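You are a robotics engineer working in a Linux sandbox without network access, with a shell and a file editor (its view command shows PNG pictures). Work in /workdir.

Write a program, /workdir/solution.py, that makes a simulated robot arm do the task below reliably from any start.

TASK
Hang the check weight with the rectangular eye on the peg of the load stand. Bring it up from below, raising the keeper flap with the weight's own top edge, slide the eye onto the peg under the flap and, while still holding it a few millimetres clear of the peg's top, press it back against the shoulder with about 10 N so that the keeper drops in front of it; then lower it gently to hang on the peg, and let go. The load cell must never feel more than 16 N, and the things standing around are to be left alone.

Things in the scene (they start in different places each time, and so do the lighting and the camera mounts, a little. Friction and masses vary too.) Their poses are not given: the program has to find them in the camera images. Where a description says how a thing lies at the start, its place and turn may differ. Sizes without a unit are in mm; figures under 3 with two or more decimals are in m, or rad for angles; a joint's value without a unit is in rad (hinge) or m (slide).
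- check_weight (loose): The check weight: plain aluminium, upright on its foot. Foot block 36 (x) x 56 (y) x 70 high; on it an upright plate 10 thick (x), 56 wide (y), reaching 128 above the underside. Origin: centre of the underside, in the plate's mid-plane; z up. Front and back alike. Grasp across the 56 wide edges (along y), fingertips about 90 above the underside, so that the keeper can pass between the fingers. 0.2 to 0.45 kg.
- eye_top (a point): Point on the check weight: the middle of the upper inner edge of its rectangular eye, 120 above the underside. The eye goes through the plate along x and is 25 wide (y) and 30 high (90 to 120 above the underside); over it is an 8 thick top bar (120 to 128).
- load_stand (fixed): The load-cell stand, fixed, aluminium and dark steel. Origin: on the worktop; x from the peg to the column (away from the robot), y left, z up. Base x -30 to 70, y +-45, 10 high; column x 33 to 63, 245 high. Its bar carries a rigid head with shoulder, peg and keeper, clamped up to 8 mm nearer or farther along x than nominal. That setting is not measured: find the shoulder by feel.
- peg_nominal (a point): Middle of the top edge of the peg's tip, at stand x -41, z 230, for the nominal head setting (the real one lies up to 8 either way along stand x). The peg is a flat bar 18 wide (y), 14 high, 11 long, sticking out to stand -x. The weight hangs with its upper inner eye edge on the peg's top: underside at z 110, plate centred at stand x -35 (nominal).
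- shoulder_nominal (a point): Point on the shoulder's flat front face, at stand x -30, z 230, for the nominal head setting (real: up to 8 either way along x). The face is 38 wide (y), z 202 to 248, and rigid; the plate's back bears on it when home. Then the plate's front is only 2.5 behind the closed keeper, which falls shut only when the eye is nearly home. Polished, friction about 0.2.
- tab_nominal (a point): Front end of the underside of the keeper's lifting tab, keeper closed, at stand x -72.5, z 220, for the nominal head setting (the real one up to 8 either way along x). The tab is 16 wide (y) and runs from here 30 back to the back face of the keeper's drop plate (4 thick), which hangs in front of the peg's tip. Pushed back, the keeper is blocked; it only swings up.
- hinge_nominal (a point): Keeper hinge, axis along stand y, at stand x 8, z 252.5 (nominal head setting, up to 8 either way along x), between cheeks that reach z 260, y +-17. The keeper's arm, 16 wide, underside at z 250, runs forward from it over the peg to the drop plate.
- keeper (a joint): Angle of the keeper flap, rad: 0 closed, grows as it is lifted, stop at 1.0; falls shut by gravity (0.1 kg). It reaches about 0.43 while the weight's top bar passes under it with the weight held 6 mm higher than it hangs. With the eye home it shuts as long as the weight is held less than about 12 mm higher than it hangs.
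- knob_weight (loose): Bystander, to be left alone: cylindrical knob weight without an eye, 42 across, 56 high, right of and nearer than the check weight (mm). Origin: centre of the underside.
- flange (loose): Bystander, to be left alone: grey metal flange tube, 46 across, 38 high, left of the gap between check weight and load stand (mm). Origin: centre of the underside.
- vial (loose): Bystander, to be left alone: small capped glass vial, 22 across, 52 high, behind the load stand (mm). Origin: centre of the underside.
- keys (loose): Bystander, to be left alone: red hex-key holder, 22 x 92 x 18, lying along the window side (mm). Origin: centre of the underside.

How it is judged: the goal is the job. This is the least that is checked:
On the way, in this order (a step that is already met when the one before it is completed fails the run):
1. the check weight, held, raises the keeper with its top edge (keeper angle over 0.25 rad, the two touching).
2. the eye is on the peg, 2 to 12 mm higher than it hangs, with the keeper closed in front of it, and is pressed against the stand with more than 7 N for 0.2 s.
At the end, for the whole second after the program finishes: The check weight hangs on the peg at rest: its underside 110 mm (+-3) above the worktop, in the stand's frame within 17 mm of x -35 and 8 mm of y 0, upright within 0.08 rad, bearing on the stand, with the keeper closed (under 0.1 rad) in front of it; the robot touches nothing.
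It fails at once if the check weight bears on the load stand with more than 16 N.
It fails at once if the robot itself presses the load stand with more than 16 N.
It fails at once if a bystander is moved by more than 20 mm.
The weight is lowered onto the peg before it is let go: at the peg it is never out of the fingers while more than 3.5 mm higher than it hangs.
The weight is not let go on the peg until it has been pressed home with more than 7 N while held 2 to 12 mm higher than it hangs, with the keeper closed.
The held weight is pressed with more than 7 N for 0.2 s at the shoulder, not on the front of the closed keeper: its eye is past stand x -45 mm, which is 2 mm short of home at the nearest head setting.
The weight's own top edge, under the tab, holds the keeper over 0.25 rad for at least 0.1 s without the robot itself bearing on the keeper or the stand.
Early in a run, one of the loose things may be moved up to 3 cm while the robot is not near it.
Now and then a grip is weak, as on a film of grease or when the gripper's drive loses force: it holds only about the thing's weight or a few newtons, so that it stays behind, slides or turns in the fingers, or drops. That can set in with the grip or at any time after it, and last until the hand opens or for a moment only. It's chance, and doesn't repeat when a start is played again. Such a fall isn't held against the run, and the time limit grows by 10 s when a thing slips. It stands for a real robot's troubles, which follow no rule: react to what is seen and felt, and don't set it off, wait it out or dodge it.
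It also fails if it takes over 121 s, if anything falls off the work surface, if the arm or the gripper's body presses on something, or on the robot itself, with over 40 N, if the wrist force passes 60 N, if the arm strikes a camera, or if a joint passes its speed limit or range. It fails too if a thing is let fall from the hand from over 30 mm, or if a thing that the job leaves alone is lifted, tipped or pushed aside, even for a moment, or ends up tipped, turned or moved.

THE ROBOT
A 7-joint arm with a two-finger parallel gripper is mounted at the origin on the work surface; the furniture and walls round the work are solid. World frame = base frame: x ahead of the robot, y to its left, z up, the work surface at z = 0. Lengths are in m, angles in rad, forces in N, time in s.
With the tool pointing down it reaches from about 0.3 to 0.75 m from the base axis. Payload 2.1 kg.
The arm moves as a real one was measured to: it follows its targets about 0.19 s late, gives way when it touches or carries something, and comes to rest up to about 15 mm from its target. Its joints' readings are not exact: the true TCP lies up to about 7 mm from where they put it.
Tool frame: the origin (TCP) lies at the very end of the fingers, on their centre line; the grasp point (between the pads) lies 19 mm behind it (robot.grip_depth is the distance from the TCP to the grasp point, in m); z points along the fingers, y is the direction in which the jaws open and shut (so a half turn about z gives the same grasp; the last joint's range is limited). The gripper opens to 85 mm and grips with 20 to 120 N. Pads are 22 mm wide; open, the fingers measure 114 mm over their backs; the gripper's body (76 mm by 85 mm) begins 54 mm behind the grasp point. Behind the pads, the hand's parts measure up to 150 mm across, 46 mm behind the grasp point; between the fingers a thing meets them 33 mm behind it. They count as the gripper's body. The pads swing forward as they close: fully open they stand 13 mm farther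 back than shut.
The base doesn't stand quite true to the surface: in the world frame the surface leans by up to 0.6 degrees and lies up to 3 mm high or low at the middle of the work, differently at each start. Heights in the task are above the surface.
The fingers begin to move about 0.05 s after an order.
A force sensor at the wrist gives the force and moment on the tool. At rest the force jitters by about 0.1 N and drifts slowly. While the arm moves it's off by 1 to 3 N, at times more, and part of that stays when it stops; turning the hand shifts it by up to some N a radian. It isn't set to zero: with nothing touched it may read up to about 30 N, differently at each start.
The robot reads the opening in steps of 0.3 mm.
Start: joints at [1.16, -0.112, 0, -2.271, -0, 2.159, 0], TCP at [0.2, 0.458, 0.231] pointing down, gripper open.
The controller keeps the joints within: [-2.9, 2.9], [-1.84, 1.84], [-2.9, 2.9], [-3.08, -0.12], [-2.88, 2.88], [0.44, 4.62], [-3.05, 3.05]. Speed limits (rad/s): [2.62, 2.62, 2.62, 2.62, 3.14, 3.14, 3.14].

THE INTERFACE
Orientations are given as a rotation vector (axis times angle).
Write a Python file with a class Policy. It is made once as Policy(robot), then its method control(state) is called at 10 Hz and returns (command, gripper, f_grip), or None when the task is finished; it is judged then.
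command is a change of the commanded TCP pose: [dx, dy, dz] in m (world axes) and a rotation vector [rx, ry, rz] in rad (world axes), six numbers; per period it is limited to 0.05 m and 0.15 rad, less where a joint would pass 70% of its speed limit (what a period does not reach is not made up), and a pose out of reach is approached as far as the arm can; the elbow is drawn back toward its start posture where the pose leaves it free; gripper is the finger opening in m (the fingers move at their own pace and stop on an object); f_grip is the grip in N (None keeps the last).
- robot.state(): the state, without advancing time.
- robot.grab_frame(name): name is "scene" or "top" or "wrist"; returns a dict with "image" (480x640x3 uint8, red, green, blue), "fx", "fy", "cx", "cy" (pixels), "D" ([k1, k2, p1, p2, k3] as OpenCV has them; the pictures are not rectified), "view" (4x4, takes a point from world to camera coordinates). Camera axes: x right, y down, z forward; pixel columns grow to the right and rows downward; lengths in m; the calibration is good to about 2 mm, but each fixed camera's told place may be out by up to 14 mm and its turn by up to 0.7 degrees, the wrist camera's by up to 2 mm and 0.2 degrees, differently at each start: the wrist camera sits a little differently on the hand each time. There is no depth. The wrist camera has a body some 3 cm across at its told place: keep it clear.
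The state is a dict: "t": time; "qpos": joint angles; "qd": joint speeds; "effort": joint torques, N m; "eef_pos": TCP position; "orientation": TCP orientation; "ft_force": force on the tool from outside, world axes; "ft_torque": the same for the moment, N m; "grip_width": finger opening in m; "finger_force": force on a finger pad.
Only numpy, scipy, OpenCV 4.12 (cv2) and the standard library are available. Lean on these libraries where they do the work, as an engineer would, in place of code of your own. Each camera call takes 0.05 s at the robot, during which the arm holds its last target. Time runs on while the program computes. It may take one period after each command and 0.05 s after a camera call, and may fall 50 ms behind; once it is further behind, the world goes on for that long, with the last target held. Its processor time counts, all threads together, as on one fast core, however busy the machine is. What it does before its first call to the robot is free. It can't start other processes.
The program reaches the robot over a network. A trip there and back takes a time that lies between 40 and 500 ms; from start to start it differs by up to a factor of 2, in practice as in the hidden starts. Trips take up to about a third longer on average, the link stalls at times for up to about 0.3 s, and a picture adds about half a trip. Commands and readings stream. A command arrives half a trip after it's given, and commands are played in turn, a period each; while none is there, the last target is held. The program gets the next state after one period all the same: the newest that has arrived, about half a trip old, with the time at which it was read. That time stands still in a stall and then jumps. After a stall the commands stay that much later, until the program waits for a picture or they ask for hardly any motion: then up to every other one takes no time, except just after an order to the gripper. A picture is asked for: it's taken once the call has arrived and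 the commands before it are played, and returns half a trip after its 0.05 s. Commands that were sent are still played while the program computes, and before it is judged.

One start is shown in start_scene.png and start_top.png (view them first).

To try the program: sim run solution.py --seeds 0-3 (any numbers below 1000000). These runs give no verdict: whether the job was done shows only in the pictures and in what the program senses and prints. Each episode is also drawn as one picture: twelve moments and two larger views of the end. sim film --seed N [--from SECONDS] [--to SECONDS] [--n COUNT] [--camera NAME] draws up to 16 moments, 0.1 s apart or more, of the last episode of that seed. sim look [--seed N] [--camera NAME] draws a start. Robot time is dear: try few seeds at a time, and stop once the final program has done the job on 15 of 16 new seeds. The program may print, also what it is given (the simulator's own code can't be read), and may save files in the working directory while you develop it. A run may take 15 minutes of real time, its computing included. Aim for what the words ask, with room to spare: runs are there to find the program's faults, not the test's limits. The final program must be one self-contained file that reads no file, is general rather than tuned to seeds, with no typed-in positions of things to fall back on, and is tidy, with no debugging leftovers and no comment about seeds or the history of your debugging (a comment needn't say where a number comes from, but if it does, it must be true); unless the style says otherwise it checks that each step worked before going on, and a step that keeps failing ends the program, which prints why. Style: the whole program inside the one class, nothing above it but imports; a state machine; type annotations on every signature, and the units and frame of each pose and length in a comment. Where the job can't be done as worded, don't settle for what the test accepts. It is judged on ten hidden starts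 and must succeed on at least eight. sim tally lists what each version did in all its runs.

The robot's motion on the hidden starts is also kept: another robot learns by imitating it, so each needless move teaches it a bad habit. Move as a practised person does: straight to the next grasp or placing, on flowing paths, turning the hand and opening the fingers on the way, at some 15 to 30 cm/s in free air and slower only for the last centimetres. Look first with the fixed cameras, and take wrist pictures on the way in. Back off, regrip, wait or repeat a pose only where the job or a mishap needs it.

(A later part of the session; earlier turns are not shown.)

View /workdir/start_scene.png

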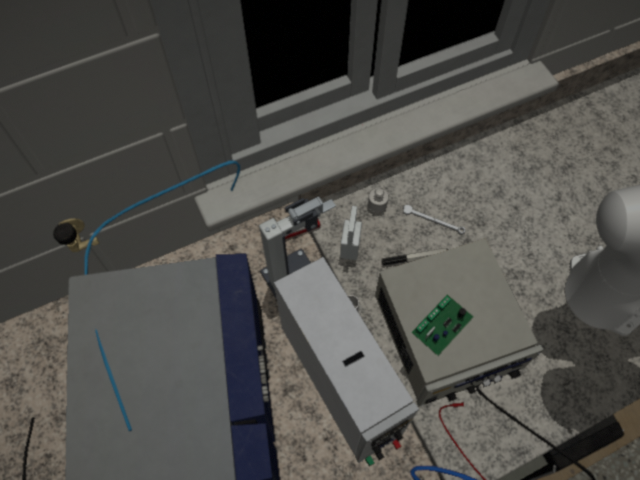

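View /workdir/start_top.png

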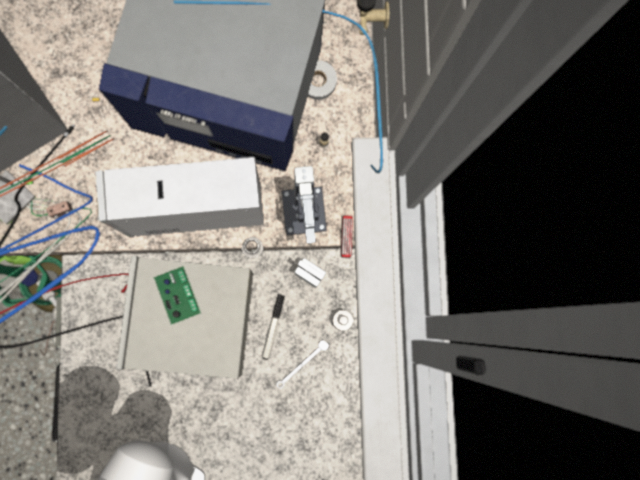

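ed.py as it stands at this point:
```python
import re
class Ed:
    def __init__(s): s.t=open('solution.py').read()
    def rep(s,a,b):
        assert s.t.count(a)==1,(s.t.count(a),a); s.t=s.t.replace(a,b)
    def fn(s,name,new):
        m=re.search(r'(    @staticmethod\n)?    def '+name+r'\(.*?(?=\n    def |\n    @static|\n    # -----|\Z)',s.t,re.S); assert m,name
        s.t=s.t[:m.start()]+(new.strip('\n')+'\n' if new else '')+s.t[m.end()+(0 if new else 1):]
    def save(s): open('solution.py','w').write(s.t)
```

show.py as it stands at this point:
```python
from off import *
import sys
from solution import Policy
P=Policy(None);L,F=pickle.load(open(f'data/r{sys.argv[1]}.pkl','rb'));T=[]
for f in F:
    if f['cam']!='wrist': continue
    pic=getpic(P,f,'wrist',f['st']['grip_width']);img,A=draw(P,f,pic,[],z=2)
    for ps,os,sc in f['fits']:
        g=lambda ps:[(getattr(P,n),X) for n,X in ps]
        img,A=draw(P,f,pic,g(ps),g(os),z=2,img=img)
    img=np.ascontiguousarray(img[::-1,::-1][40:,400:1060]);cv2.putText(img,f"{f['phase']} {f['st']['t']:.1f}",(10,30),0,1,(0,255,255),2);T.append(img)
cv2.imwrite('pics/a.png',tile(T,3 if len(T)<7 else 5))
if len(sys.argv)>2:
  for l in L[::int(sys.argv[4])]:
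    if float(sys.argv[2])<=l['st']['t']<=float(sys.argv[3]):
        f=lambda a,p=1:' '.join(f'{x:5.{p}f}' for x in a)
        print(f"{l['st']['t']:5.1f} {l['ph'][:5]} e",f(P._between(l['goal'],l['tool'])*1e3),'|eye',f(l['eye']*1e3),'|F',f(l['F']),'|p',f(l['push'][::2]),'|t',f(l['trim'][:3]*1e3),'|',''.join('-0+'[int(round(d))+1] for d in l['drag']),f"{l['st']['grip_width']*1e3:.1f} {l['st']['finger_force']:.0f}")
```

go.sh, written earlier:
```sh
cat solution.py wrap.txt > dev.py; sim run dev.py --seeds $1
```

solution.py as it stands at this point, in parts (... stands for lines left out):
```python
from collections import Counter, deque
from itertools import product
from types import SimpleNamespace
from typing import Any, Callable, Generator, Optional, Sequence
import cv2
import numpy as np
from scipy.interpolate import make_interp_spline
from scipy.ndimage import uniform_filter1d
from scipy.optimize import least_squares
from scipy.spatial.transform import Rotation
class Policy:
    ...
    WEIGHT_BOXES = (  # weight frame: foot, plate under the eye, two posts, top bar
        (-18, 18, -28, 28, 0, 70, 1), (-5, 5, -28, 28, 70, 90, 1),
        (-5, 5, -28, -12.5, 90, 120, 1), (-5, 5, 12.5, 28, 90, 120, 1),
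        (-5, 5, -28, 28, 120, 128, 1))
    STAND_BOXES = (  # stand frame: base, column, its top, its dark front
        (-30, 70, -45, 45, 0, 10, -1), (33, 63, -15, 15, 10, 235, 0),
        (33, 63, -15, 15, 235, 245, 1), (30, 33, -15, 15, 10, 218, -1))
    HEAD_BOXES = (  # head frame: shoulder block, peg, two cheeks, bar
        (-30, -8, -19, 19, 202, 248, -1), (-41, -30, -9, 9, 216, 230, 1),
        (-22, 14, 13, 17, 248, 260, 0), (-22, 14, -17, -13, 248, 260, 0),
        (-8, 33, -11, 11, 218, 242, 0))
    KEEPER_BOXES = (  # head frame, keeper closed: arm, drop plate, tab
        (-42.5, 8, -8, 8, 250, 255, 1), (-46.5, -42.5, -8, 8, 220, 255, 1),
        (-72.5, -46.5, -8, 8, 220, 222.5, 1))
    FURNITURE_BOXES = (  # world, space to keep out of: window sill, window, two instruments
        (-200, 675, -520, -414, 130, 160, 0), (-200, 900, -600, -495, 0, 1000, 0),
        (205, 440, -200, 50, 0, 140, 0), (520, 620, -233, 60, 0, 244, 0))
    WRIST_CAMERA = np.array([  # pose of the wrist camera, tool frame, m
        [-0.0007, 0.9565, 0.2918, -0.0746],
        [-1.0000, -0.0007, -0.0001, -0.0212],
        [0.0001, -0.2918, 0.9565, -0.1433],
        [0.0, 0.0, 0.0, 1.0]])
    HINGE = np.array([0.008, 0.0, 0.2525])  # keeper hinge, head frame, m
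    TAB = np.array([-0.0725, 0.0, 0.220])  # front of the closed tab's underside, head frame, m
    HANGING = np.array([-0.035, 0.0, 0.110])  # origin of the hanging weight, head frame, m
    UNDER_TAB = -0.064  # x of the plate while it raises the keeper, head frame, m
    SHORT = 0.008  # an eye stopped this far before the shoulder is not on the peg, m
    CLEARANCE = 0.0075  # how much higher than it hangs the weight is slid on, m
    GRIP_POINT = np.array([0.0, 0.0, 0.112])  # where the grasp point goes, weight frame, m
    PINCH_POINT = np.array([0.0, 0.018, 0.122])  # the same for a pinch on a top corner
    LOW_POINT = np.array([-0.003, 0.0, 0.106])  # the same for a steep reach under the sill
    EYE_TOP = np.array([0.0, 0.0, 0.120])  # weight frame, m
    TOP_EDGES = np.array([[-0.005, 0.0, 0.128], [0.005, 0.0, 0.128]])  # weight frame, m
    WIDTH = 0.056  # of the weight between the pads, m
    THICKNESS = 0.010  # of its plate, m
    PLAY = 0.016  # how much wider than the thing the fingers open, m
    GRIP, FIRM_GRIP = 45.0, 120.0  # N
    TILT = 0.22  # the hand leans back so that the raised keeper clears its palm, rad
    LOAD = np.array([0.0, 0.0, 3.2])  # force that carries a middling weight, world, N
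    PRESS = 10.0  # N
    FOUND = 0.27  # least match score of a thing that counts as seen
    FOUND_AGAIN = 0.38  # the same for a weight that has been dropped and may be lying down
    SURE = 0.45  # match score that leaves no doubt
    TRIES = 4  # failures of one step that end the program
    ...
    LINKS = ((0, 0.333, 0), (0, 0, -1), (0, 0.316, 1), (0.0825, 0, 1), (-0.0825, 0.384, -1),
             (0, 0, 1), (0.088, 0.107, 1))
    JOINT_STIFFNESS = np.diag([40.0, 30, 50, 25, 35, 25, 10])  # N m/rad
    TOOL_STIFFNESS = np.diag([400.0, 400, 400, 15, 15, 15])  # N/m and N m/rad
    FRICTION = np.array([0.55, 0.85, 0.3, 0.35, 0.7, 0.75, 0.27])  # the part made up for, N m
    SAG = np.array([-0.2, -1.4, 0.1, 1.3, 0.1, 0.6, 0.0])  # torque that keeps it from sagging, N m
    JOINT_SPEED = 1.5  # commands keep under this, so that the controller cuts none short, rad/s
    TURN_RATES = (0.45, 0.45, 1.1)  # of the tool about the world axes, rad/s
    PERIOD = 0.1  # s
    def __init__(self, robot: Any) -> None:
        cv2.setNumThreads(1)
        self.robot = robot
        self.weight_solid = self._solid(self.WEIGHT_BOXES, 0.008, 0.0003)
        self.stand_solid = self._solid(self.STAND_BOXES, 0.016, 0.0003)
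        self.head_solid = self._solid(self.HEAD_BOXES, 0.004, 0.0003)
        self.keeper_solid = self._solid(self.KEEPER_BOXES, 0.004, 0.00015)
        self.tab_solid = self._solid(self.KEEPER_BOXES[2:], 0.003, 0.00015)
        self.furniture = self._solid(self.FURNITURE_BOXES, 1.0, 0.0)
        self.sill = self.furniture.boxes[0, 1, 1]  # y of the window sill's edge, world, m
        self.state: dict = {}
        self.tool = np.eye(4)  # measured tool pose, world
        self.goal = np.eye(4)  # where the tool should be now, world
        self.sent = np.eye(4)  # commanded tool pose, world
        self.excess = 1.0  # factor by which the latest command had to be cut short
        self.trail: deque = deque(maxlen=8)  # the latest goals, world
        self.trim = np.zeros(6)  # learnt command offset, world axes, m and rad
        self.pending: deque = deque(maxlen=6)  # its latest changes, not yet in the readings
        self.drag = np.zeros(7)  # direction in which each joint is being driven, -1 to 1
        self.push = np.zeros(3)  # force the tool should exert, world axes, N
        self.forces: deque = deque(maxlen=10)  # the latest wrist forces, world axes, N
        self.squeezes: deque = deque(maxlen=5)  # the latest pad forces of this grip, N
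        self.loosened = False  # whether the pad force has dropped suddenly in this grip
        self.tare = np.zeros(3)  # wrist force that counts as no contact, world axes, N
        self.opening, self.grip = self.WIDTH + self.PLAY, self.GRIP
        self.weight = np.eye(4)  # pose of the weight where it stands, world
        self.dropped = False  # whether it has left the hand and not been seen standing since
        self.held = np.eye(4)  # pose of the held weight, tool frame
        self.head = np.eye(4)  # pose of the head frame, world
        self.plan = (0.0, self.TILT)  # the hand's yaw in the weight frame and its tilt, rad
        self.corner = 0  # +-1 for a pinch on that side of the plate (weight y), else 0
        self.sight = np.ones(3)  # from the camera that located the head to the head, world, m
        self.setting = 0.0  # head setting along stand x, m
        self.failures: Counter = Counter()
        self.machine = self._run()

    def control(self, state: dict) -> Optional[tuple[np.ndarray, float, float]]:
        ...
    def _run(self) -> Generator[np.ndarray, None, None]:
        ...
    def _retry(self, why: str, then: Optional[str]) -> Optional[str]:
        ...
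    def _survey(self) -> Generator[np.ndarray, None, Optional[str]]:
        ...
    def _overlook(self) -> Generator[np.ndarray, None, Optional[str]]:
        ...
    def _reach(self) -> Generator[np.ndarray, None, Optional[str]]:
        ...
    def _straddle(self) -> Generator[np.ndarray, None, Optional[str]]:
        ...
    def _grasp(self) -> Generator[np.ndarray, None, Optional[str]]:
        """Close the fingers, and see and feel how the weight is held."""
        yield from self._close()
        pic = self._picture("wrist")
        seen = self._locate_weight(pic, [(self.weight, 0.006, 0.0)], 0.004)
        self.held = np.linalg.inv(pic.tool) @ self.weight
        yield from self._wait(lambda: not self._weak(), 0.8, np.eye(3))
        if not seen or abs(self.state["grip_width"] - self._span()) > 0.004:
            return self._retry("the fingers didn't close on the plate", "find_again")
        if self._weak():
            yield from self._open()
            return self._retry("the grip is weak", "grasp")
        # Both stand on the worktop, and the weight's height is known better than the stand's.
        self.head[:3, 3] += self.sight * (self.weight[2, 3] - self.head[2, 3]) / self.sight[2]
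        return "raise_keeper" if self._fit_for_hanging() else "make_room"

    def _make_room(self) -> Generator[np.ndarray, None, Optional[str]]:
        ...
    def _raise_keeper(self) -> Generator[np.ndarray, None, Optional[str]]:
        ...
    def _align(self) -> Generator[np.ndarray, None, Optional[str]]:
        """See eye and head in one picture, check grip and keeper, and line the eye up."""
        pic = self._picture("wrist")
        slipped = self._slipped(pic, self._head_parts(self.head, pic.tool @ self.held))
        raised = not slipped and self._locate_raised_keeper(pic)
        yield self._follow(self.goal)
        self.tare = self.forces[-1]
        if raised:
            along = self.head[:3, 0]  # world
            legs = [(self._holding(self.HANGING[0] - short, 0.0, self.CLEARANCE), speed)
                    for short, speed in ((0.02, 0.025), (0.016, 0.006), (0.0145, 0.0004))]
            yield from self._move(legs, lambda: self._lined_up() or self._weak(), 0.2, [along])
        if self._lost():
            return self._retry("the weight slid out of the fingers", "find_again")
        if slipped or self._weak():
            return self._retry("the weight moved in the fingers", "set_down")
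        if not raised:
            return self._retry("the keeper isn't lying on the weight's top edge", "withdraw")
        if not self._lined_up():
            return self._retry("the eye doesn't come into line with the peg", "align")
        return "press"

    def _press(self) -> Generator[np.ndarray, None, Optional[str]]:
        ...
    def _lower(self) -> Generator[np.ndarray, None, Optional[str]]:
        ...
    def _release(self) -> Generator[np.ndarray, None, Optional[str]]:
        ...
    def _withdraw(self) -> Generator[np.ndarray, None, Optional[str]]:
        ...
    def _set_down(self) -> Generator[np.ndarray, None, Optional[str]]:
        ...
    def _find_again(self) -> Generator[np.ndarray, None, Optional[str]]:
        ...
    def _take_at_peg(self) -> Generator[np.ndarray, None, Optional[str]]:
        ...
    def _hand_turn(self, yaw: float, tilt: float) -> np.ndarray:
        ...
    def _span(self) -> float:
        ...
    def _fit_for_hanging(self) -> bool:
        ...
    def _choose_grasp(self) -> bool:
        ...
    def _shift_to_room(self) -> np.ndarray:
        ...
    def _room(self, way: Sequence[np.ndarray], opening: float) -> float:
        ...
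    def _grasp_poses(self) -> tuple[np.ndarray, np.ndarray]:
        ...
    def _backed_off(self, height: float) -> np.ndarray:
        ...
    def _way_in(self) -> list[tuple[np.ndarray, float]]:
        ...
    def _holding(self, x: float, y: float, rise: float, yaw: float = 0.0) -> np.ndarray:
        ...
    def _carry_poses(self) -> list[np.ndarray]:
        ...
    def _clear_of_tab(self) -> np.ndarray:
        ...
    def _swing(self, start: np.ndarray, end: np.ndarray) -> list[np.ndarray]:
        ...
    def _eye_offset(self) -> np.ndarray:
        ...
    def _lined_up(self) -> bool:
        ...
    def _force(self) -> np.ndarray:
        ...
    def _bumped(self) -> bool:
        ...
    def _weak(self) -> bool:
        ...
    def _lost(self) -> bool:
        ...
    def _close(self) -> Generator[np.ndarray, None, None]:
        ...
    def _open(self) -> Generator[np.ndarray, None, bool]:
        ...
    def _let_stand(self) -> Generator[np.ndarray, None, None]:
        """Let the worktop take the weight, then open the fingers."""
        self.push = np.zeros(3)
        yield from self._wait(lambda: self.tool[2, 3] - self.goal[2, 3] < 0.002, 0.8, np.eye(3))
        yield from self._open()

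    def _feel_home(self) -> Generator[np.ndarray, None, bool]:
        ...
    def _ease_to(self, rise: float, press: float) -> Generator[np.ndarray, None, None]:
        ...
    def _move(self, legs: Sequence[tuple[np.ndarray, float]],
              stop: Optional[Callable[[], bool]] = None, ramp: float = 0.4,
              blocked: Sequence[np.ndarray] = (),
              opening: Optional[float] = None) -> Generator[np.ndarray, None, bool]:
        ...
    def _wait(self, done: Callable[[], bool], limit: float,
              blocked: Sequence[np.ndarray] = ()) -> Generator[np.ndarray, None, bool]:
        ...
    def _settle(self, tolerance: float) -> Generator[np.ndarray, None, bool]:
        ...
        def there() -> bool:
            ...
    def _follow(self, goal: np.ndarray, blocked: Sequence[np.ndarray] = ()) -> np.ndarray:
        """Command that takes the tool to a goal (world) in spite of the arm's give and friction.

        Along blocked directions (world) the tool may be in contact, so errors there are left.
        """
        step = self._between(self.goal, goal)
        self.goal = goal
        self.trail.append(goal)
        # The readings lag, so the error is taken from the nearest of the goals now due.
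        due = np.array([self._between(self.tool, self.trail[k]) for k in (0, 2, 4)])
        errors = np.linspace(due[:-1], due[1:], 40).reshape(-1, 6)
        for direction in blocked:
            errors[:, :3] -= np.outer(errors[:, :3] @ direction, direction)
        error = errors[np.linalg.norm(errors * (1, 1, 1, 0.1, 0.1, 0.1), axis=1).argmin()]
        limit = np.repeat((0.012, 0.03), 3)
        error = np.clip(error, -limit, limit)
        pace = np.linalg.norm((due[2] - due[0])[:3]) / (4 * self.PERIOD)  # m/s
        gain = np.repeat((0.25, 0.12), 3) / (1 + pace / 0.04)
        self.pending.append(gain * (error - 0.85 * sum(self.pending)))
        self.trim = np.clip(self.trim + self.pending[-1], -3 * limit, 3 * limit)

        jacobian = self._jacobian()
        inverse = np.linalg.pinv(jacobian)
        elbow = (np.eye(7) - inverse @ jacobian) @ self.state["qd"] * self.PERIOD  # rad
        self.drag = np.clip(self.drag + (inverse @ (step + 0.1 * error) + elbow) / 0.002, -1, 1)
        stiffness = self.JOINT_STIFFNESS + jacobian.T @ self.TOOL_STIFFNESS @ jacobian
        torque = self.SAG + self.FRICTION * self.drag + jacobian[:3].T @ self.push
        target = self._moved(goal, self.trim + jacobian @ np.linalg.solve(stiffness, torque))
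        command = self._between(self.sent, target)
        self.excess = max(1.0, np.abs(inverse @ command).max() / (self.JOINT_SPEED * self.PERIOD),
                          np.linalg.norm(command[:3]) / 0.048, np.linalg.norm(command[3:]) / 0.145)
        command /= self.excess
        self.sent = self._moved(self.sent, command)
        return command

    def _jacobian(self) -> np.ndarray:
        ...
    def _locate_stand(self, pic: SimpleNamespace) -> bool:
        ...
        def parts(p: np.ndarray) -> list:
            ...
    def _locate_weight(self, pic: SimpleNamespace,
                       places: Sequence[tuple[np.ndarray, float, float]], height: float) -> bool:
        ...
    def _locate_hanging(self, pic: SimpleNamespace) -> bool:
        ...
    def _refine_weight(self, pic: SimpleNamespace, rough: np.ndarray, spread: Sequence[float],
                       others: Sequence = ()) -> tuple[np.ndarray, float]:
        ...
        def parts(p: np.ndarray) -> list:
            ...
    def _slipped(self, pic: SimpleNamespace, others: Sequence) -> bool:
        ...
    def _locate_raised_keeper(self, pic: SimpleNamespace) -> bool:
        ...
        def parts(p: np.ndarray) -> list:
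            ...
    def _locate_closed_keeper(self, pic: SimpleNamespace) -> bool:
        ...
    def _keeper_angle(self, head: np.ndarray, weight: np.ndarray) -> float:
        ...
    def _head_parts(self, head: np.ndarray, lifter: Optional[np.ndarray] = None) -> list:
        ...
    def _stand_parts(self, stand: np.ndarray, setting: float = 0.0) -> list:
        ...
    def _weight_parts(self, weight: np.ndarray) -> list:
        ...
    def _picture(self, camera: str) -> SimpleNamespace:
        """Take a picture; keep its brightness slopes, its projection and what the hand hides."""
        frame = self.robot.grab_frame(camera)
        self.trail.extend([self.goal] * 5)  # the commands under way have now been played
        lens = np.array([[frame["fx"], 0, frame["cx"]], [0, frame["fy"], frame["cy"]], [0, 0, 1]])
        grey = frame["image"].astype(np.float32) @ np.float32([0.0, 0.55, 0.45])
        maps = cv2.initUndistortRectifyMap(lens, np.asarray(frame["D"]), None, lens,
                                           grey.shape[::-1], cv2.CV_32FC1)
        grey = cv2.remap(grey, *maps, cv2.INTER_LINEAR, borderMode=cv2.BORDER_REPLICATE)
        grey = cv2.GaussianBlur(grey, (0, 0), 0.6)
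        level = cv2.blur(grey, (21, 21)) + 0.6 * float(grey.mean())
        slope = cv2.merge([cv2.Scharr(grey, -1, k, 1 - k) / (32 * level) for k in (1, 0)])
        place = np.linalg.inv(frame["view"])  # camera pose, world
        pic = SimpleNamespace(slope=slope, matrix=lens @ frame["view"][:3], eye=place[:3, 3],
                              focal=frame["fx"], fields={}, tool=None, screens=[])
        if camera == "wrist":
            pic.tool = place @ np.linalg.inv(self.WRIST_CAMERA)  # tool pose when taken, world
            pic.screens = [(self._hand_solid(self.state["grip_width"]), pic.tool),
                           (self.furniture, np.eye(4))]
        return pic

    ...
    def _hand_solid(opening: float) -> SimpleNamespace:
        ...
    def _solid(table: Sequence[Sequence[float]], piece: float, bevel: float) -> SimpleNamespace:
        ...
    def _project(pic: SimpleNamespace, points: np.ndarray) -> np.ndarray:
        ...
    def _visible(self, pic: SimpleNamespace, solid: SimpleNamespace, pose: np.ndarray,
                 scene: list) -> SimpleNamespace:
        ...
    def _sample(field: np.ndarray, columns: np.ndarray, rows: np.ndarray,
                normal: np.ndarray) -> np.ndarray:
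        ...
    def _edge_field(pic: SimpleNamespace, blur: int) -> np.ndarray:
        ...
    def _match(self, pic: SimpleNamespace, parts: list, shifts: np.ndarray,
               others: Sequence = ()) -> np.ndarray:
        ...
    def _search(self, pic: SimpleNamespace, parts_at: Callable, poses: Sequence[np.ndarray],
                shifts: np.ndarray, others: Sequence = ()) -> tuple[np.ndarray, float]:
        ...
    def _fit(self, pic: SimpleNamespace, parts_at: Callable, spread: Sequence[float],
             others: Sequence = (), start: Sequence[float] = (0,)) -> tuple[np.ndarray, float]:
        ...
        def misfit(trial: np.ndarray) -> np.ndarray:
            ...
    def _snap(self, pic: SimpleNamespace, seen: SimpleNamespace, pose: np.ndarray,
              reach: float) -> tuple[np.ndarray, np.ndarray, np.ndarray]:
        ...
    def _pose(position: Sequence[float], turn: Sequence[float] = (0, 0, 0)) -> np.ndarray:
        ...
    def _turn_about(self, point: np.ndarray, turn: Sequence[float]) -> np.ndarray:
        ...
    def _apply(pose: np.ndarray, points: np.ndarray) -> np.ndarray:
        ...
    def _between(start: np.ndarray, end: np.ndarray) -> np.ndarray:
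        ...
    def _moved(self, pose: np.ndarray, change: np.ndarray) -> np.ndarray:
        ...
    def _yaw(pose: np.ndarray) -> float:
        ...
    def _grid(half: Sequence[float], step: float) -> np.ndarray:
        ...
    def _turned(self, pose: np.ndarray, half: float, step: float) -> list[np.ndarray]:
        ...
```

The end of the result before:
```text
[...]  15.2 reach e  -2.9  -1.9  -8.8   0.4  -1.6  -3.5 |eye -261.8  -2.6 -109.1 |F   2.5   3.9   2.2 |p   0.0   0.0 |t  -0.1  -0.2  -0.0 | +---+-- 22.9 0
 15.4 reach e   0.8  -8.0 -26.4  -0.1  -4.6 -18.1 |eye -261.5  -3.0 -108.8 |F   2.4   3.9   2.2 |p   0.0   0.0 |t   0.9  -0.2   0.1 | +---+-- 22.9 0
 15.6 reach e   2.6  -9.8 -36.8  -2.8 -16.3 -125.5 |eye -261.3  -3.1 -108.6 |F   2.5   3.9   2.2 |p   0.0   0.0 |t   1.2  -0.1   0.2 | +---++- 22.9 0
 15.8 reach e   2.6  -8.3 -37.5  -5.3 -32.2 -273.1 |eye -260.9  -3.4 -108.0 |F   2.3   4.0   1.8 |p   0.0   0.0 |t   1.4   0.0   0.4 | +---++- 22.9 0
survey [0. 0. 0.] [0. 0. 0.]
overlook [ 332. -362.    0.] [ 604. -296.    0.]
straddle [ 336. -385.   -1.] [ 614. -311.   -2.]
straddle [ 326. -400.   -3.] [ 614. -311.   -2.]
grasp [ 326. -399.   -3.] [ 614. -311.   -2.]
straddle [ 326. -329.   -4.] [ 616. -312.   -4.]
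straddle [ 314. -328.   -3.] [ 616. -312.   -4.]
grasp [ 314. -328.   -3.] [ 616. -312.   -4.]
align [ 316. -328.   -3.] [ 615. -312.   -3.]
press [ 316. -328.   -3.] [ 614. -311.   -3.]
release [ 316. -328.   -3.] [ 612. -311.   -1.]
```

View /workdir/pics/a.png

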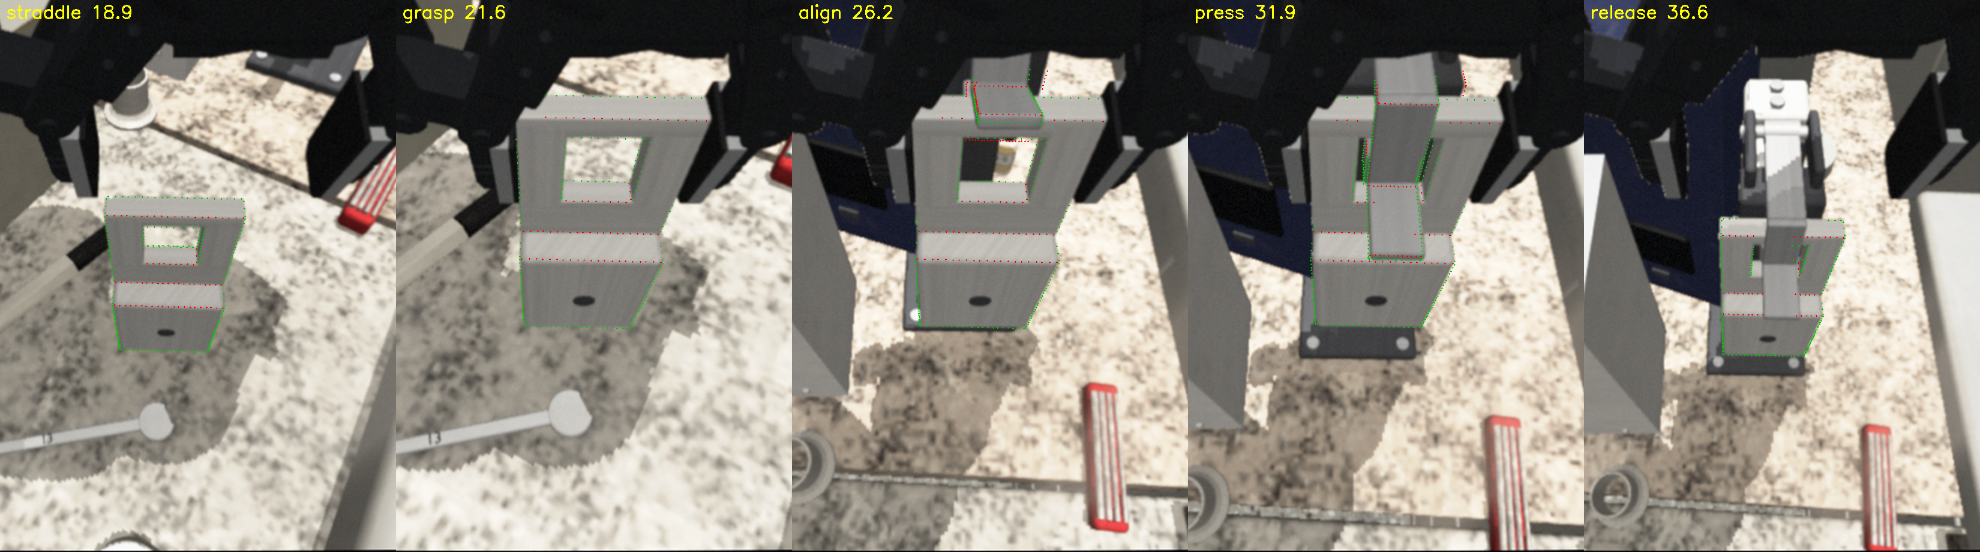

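```bash
cd /workdir && python3 - <<'EOF'
from ed import *
e=Ed()
e.rep('''0.8, np.eye(3))
        yield from self._open()

''','''0.8, np.eye(3))
        yield from self._open()
        self.weight[:2, 3] = (self.tool @ self.held)[:2, 3]

''')
e.rep("Let the worktop take the weight, then open the fingers.","Let the worktop take the weight, open the fingers and note where it stands.")
e.save()
EOF
sim run solution.py --seeds 400-407 | grep -v -e drawn -e printed:
```

```text
seed 400: ran (25.34 s, 0.95 s of it while the program computed)
  peaks (forces smoothed over 0.04 s; joint_speed as a share of its limit): {'wrist_N': 11.27, 'joint_speed': 0.42}
    The weight hangs on the peg behind the keeper.
seed 401: ran (25.26 s, 0.34 s of it while the program computed)
  peaks (forces smoothed over 0.04 s; joint_speed as a share of its limit): {'wrist_N': 11.61, 'joint_speed': 0.44}
    The weight hangs on the peg behind the keeper.
seed 402: ran (23.63 s, 0.33 s of it while the program computed)
  peaks (forces smoothed over 0.04 s; joint_speed as a share of its limit): {'wrist_N': 10.16, 'joint_speed': 0.49}
    The weight hangs on the peg behind the keeper.
seed 403: ran (25.16 s, 0.35 s of it while the program computed)
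  peaks (forces smoothed over 0.04 s; joint_speed as a share of its limit): {'wrist_N': 11.41, 'joint_speed': 0.51}
    The weight hangs on the peg behind the keeper.
seed 404: ran (39.97 s, 0.41 s of it while the program computed)
  peaks (forces smoothed over 0.04 s; joint_speed as a share of its limit): {'wrist_N': 10.23, 'joint_speed': 0.49}
    Going to 'align': the eye doesn't come into line with the peg.
    Going to 'align': the eye doesn't come into line with the peg.
    The weight hangs on the peg behind the keeper.
seed 405: ran (23.72 s, 0.98 s of it while the program computed)
  peaks (forces smoothed over 0.04 s; joint_speed as a share of its limit): {'wrist_N': 10.45, 'joint_speed': 0.38}
    Going to 'reach': the weight has been moved.
    The weight hangs on the peg behind the keeper.
seed 406: ran (24.77 s, 0.4 s of it while the program computed)
  peaks (forces smoothed over 0.04 s; joint_speed as a share of its limit): {'wrist_N': 10.21, 'joint_speed': 0.27}
    The weight hangs on the peg behind the keeper.
seed 407: ran (24.93 s, 0.29 s of it while the program computed)
  peaks (forces smoothed over 0.04 s; joint_speed as a share of its limit): {'wrist_N': 10.51, 'joint_speed': 0.45}
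    Going to 'reach': the weight has been moved.
    The weight hangs on the peg behind the keeper.
8 run
```

```bash
cd /workdir && sim film --seed 404 --from 14 --to 36 --n 12 --camera wrist; cp $(ls -t pics/part_*_404.png | head -1) pics/b.png
```

View /workdir/pics/b.png

```text
picture: /workdir/pics/part_2_404.png
```

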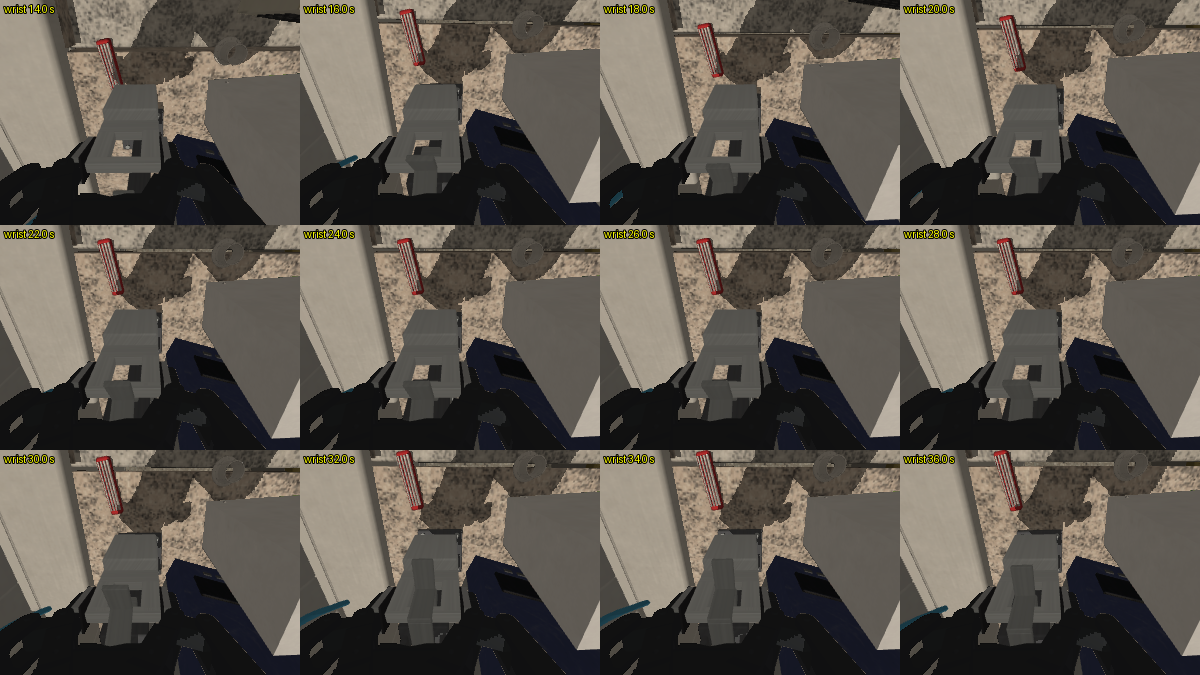

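```bash
cd /workdir && sh go.sh 404 | tee o.txt; id=$(grep -oE '^ +[0-9]{4} head' o.txt | awk '{print $1}'); python3 show.py $id 12.5 27 3 | cut -c1-160; python3 - <<'EOF'
import cv2
a=cv2.imread('/workdir/pics/a.png');s=1700/a.shape[1];cv2.imwrite('/workdir/pics/a.png',cv2.resize(a,None,fx=s,fy=s))
EOF
```

View /workdir/pics/a.png

```text
seed 404: ran (28.39 s, 0.34 s of it while the program computed)
  peaks (forces smoothed over 0.04 s; joint_speed as a share of its limit): {'wrist_N': 11.71, 'joint_speed': 0.49}
  printed:
    The weight hangs on the peg behind the keeper.
    2100 head [ 605.  -353.6    1.3] 0.03 set -4.1 W [ 343.3 -354.9   -1.4] -1.51 plan 0.00 0.22 lean [-4.4 10.3]
    survey@0.9 | overlook@4.2[0.6, 0.55] | reach@7.3 | straddle@9.7[0.67] | grasp@11.1[0.53] | raise_keeper@15.5 | align@18.5[0.46, '0.3px', 0.33] eye[-17.6   1.3   6.4] F[ 0.4  0.3 -0.1] | press@22.7[0.43, '0.8px', 0.43] eye[-0.1 -0.4  4.7] F[-10.6  -0.3   1.7] | lower@24.4 eye[-0.6  0.3 -0.1] F[-2.2  0.6  2.6] | release@26.1[0.5]
seed 404 drawn, picture: /workdir/pics/film_88_404.png
1 run
 12.6 raise e -104.6  -3.0 -33.0   9.1 -16.1 -947.5 |eye -212.9   7.5 -62.9 |F  10.2  13.6  -3.6 |p   0.0   3.2 |t   2.0   0.8   3.6 | ++++++- 55.3 49
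 12.9 raise e -133.9  -2.5 -16.1   5.6 -29.6 -839.1 |eye -202.8   7.2 -43.8 |F  10.6  13.4  -3.7 |p   0.0   3.2 |t   3.5   0.9   4.9 | +++++-- 55.3 49
 13.2 raise e -119.1   1.3  -2.2  -1.8 -29.1 -554.1 |eye -169.7   9.0 -29.9 |F  11.3  12.7  -3.8 |p   0.0   3.2 |t   5.0   0.8   4.8 | ++++--+ 55.3 49
 13.5 raise e -83.6   1.1   1.0  -6.6  -8.3 -236.3 |eye -119.0   5.6 -25.3 |F  11.0  13.0  -4.8 |p   0.0   3.2 |t   7.0   0.3   4.1 | ++++--+ 55.3 49
 13.8 raise e -40.9   0.1  -4.0  -5.4   5.0 -30.4 |eye -72.4   1.9 -21.1 |F  12.5  13.3  -3.1 |p   0.0   3.2 |t   9.6   0.0   2.6 | 00++--+ 55.3 49
 14.1 raise e -16.5   1.3 -17.7  -1.7   3.6   2.3 |eye -47.6   2.1 -22.9 |F  10.9  13.1  -3.1 |p   0.0   3.2 |t  11.5  -0.3   1.4 | 0-++--+ 55.3 49
 14.4 raise e  -0.3   2.0 -26.5   2.4   0.7  16.4 |eye -30.3   2.1 -21.8 |F  11.3  13.0  -3.8 |p   0.0   3.2 |t  11.2  -0.9   1.7 | 0-++--+ 55.3 49
 14.7 raise e   7.6   1.0 -21.9   3.1  -2.0  21.2 |eye -21.6   0.7 -14.4 |F  10.9  12.7  -4.8 |p   0.0   3.2 |t   8.2  -1.3   3.3 | 0-0---+ 55.3 49
 15.0 raise e   9.7   0.0 -15.5   4.3   0.3  20.8 |eye -19.4  -0.4  -8.1 |F  10.7  12.9  -4.8 |p   0.0   3.2 |t   4.8  -1.2   6.3 | --0---+ 55.3 49
 15.3 raise e  11.8  -0.4  -5.3   3.6   0.0  18.9 |eye -17.2  -0.9   2.2 |F  10.9  12.9  -4.8 |p   0.0   3.2 |t   0.6  -1.0   7.8 | --0--0+ 55.3 49
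 16.5 align e   0.8  -0.2   5.7   3.5   0.9   5.8 |eye -27.0  -1.0  13.2 |F   0.0   0.0   0.0 |p   0.0   3.2 |t  -0.4  -1.0   4.6 | 0+00-++ 55.3 49
 16.8 align e  -6.5  -0.8   5.6   3.6   1.1   5.6 |eye -27.2  -0.9  13.1 |F   0.5  -0.1  -0.0 |p   0.0   3.2 |t   1.4  -1.0   2.5 | ++++-++ 55.3 49
 17.1 align e  -9.5  -0.7   4.9   4.1   2.4   5.1 |eye -27.7  -0.6  12.5 |F   0.4   0.1  -0.2 |p   0.0   3.2 |t   0.5  -0.9   1.8 | ++++-++ 55.3 49
 17.4 align e  -9.5   2.1   1.4   2.7   8.4   5.0 |eye -25.6   2.2   9.0 |F  -0.1  -0.1  -0.1 |p   0.0   3.2 |t   0.6  -1.5   1.2 | -+++-++ 55.3 49
 17.7 align e  -4.9   3.7  -0.8   2.8   7.9   4.8 |eye -20.5   3.7   6.8 |F   0.4   0.2   0.2 |p   0.0   3.2 |t   0.9  -3.3   1.9 | -+++-++ 55.3 49
 18.0 align e  -4.1   3.1  -1.2   2.3   7.2   4.1 |eye -19.6   3.1   6.4 |F   0.4   0.3   0.1 |p   0.0   3.2 |t   0.8  -4.1   2.3 | -+++0+0 55.3 49
 18.3 align e  -2.6   1.9  -1.3   1.4   5.7   3.7 |eye -18.1   2.0   6.3 |F   0.1   0.1  -0.0 |p   0.0   3.2 |t   0.8  -4.6   2.7 | -+++0+0 55.3 49
 18.6 press e  -4.6   0.6  -1.1   0.6   4.5   2.5 |eye -17.7   0.7   6.5 |F   0.4   0.1  -0.0 |p   0.0   3.2 |t   0.9  -4.8   3.1 | -+++00+ 55.3 49
 18.9 press e -10.2  -1.7  -0.8  -0.2   3.6  -0.9 |eye -18.6  -1.3   6.8 |F   0.5  -0.0  -0.1 |p   0.0   3.2 |t   0.8  -4.1   3.2 | 0+++--+ 55.3 49
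 19.2 press e -15.0  -2.9  -0.4  -0.6   2.5  -2.3 |eye -18.7  -2.3   7.2 |F  -0.1   0.0  -0.5 |p   0.0   3.2 |t   0.8  -3.3   3.3 | ++++--+ 55.3 49
 19.5 press e -12.1  -2.6   1.7  -1.9  -4.4  -1.4 |eye -12.2  -2.1   9.2 |F   0.8  -0.2   0.1 |p   0.0   3.2 |t   0.8  -2.8   2.8 | 0+++--+ 55.3 49
 19.8 press e  -4.3  -1.4   3.8  -3.2 -10.4   0.1 |eye  -4.7  -1.2  11.3 |F   0.5   0.2   0.5 |p   2.4   3.2 |t   0.8  -2.5   1.3 | -+++--+ 55.3 49
 20.1 press e  -3.4  -1.7   3.3  -2.4  -4.9   0.5 |eye  -3.5  -1.5  10.8 |F  -1.2   0.1   0.8 |p   4.8   3.2 |t   0.8  -2.0   0.2 | -+++--+ 55.3 49
 20.4 press e  -3.4  -1.6   2.4  -0.4  -1.8   1.0 |eye  -3.5  -1.5   9.9 |F  -2.9   0.1   1.4 |p   7.2   3.2 |t   0.7  -1.4  -0.3 | -++0-0+ 55.3 49
 20.7 press e  -3.3  -1.7   1.2   0.4   0.1   1.5 |eye  -3.4  -1.6   8.7 |F  -4.4   0.5   1.5 |p   9.6   3.2 |t   0.7  -1.0   0.3 | 0++0-0+ 55.3 49
 21.0 press e  -3.3  -1.4   0.4  -0.6   2.1   2.9 |eye  -3.3  -1.3   8.0 |F  -5.9   0.1   1.6 |p  11.9   3.2 |t   0.7  -0.5   0.1 | -0+--0+ 55.3 49
 21.3 press e  -3.3  -1.3   0.3  -2.7   4.0   3.6 |eye  -3.2  -1.1   7.8 |F  -7.2  -0.6   1.5 |p  12.9   3.3 |t   0.7  -0.2   0.1 | -0+--++ 55.3 49
 21.6 press e  -3.2  -1.1   0.2  -4.2   5.2   4.1 |eye  -3.1  -0.9   7.7 |F  -8.8  -1.1   1.7 |p  13.1   3.3 |t   0.7   0.1   0.1 | --+-0++ 55.3 49
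 21.9 press e  -3.2  -1.0   0.2  -4.2   5.2   4.1 |eye  -0.1  -0.4   4.7 |F -10.0  -0.6   1.3 |p  13.4   3.3 |t   0.7   0.4   0.0 | --+-+++ 55.3 49
 22.9 lower e  -2.0  -0.8   2.2  -4.4   5.0   4.1 |eye  -0.1  -0.4   4.7 |F -11.3   0.1   2.0 |p   9.3   3.2 |t   0.7   0.7   0.1 | --+-++- 55.3 49
 23.2 lower e  -0.9  -0.6   4.3  -4.4   5.0   4.0 |eye  -0.1  -0.4   4.7 |F -11.3   0.1   2.2 |p   5.2   3.2 |t   0.7   1.0   0.1 | --+-++- 55.3 49
 23.6 lower e  -0.3  -0.3   4.7  -5.0   4.1   3.6 |eye  -0.2  -0.3   3.7 |F  -8.3   0.3   2.1 |p   2.5   2.9 |t   0.7   1.1   0.1 | --+-++- 55.3 49
 23.8 lower e  -0.4   0.2   2.6  -3.0   0.1  -0.8 |eye  -0.4   0.3   1.6 |F  -4.6   0.2   1.6 |p   2.5   1.8 |t   0.7   1.0   0.1 | --+-++- 55.3 49
 24.1 lower e  -0.5   0.2   0.9  -0.6  -4.8  -6.5 |eye  -0.6   0.3  -0.1 |F  -2.3   0.5   2.4 |p   2.5   0.8 |t   0.7   0.9   0.1 | --+0+0- 55.3 49
 24.4 relea e  -0.5   0.2   0.9   0.3  -5.3  -7.3 |eye  -0.6   0.3  -0.1 |F  -2.2   0.5   2.7 |p   0.0   0.0 |t   0.7   0.9   0.1 | -0++0-- 55.3 49
 24.7 relea e  -0.5   0.2   0.9   0.3  -5.3  -7.3 |eye  -0.6   0.3  -0.1 |F  -2.1   0.6   2.8 |p   0.0   0.0 |t   0.7   0.9   0.1 | -0++0-- 55.3 49
 25.0 relea e   0.3   0.4  -0.9   0.2  -5.7  -6.6 |eye  -0.3   0.5   0.0 |F   0.5  -0.1   3.8 |p   0.0   0.0 |t   0.7   0.8  -0.2 | --++--- 65.9 0
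 25.4 relea e   4.6   0.3 -18.2   0.0  -6.1  -6.6 |eye  -0.1   0.5   0.2 |F   0.5   0.0   3.9 |p   0.0   0.0 |t   0.6   0.6  -0.5 | --0+--- 69.1 0
 25.6 relea e  11.9   0.0 -49.6  -0.2  -6.2  -5.9 |eye  -0.1   0.4   0.3 |F   0.4   0.0   3.7 |p   0.0   0.0 |t   0.5   0.6  -0.4 | ---+--0 69.1 0
 25.9 relea e  19.0  -0.4 -70.5  -0.2  -7.5  -4.0 |eye   1.0   0.1   4.9 |F   0.2  -0.3   2.9 |p   0.0   0.0 |t   0.0   0.6   0.2 | ---+--0 69.1 0
```

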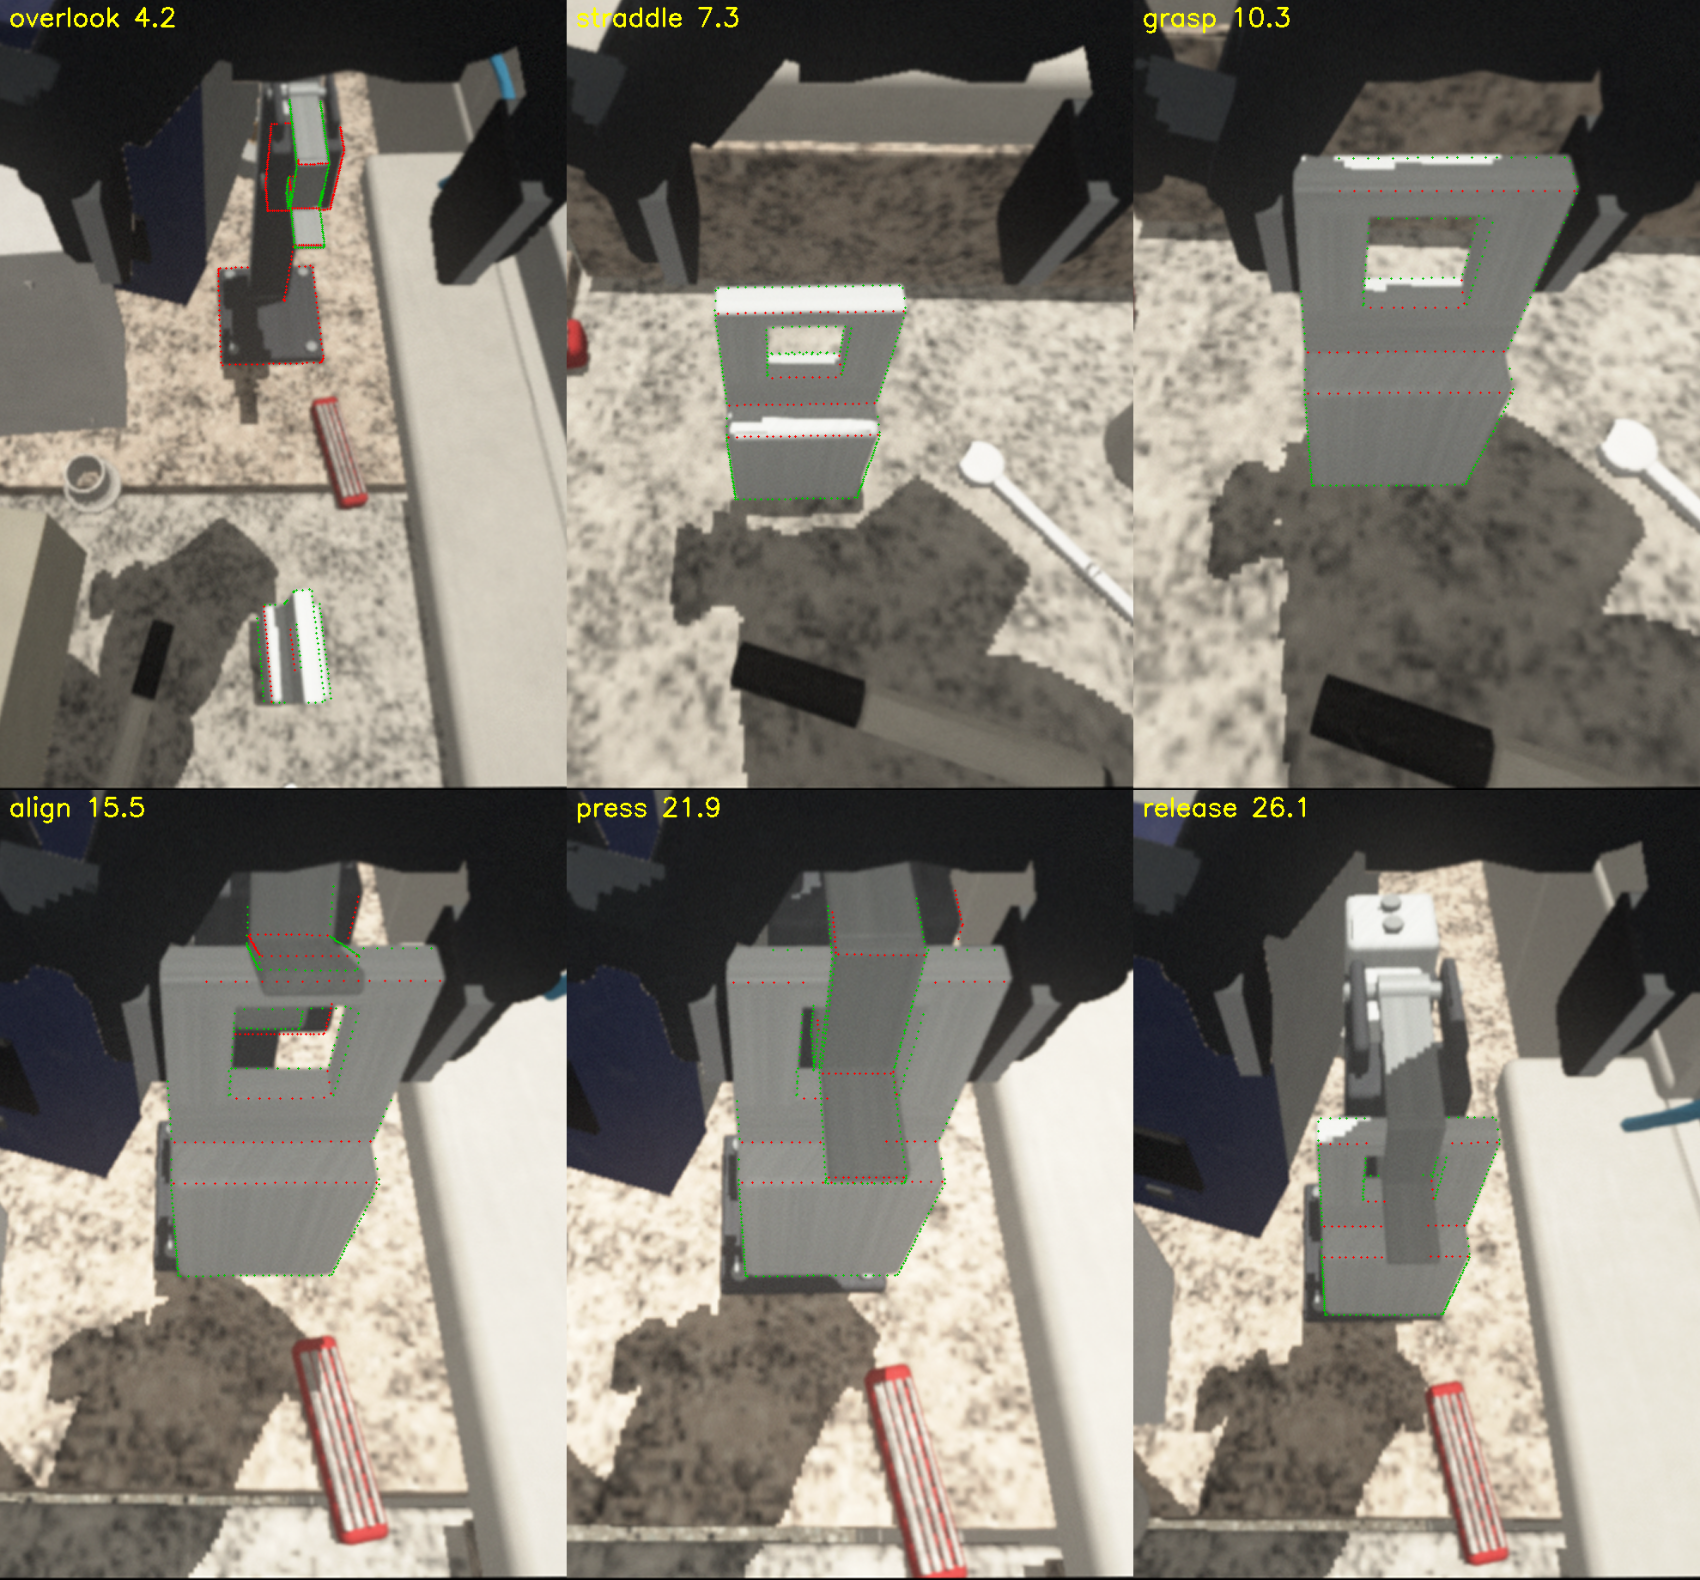

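```bash
cd /workdir && cp solution.py sol_v19.py && python3 - <<'EOF'
from ed import *
e=Ed()
e.rep("self.trail: deque = deque(maxlen=8)","self.trail: deque = deque(maxlen=10)")
e.rep("for k in (0, 2, 4)]","for k in (0, 2, 4, 6)]")
e.rep("np.linalg.norm((due[2] - due[0])[:3]) / (4 * self.PERIOD)","np.linalg.norm((due[-1] - due[0])[:3]) / (6 * self.PERIOD)")
e.rep("self.trail.extend([self.goal] * 5)","self.trail.extend([self.goal] * 7)")
e.rep('''        if not self._lined_up():
            return''','''        if not self._lined_up():
            yield from self._settle(0.005)
            return''')
e.save()
EOF
cat > ov.py <<'EOF'
import pickle,glob,numpy as np,os,sys
for fn in sorted(glob.glob('/workdir/data/r*.pkl'),key=os.path.getmtime)[-int(sys.argv[1]):]:
    L,F=pickle.load(open(fn,'rb'));R=[l for l in L if l['ph']=='raise_keeper']
    print(fn[-8:],'max depth %.1f'%(max(l['eye'][0] for l in R)*1e3),'trim x %.1f %.1f'%(min(l['trim'][0] for l in R)*1e3,max(l['trim'][0] for l in R)*1e3),'at tab',np.round([l['eye'] for l in R if l['eye'][2]>-.018][0]*1e3,1))
EOF
python3 ov.py 12; sh go.sh 404,101; python3 ov.py 2
```

```text
0902.pkl max depth -28.6 trim x -1.3 0.4 at tab [-28.9  -1.8 -15.7]
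5483.pkl max depth -31.0 trim x -0.8 1.1 at tab [-32.   -2.7 -17.4]
2158.pkl max depth -27.4 trim x -1.8 2.6 at tab [-31.2 -13.3 -16.5]
1049.pkl max depth -22.3 trim x -2.5 6.6 at tab [-27.4 -11.8 -16. ]
0594.pkl max depth -28.7 trim x -0.9 0.7 at tab [-30.5 -14.8 -16.7]
7294.pkl max depth -30.5 trim x -0.8 -0.0 at tab [-30.5   0.  -14.3]
3834.pkl max depth -30.6 trim x -0.3 1.1 at tab [-31.4  -7.1 -17.6]
3408.pkl max depth -29.4 trim x -1.4 0.9 at tab [-31.4 -14.1 -16.8]
9330.pkl max depth -29.3 trim x -1.0 0.8 at tab [-30.    0.3 -17.3]
3799.pkl max depth -30.8 trim x -2.6 -0.1 at tab [-32.  -11.6 -17.4]
4672.pkl max depth -26.9 trim x -0.6 2.3 at tab [-28.7  -1.4 -17.5]
2100.pkl max depth -17.1 trim x -0.8 11.8 at tab [-23.4   1.5 -17.9]
seed 404: ran (28.06 s, 0.4 s of it while the program computed)
  peaks (forces smoothed over 0.04 s; joint_speed as a share of its limit): {'wrist_N': 11.95, 'joint_speed': 0.49}
  printed:
    The weight hangs on the peg behind the keeper.
    2100 head [ 604.8 -353.6    2.2] 0.03 set -3.9 W [ 343.2 -355.    -1.5] -1.5 plan 0.00 0.22 lean [-4.  10.1]
    survey@0.8 | overlook@4.2[0.6, 0.55] | reach@7.4 | straddle@9.7[0.69] | grasp@11.1[0.53] | raise_keeper@15.2 | align@18.3[0.45, '0.4px', 0.31] eye[-16.    1.1   7. ] F[ 0.4 -0.1  0.1] | press@22.3[0.45, '0.5px', 0.43] eye[-0.1 -1.6  3.1] F[-11.2   0.8   2.5] | lower@24.1 eye[-0.6 -2.9 -1. ] F[-2.1 -0.1  2.7] | release@25.8[0.46]
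seed 101: ran (32.23 s, 0.33 s of it while the program computed)
  peaks (forces smoothed over 0.04 s; joint_speed as a share of its limit): {'wrist_N': 10.43, 'joint_speed': 0.24}
  printed:
    Going to 'grasp': the grip is weak.
    Going to 'set_down': the grip has lost its force.
    The weight hangs on the peg behind the keeper.
    3150 head [ 609.2 -321.2    2.4] 0.05 set 6.8 W [ 371.  -315.2   -0.4] 0.22 plan 0.00 0.22 lean [ 1.7 18.8]
    survey@0.7 | overlook@4.0[0.61, 0.52] | reach@6.2 | straddle@8.0[0.67] | grasp@10.1[0.68] | grasp@11.1[0.66] | raise_keeper@11.2 | set_down@13.0 | reach@13.8 | straddle@16.1[0.7] | grasp@17.1[0.66] | raise_keeper@20.3 | align@23.0[0.59, '1.8px', 0.42] eye[-16.6   1.1   7.2] F[0.4 0.  0.1] | press@26.6[0.47, '1.2px', 0.56] eye[-0.1 -0.9  4.4] F[-9.7  0.6  2.3] | lower@28.8 eye[2.9 0.2 1.8] F[-0.1 -0.3  4.6] | release@30.2[0.57]
seed 101 drawn, picture: /workdir/pics/film_90_101.png
seed 404 drawn, picture: /workdir/pics/film_90_404.png
2 run
2100.pkl max depth -26.0 trim x -0.2 3.0 at tab [-26.7   0.7 -15. ]
3150.pkl max depth -30.0 trim x -1.3 0.7 at tab [-30.5  -0.9 -17.1]
```

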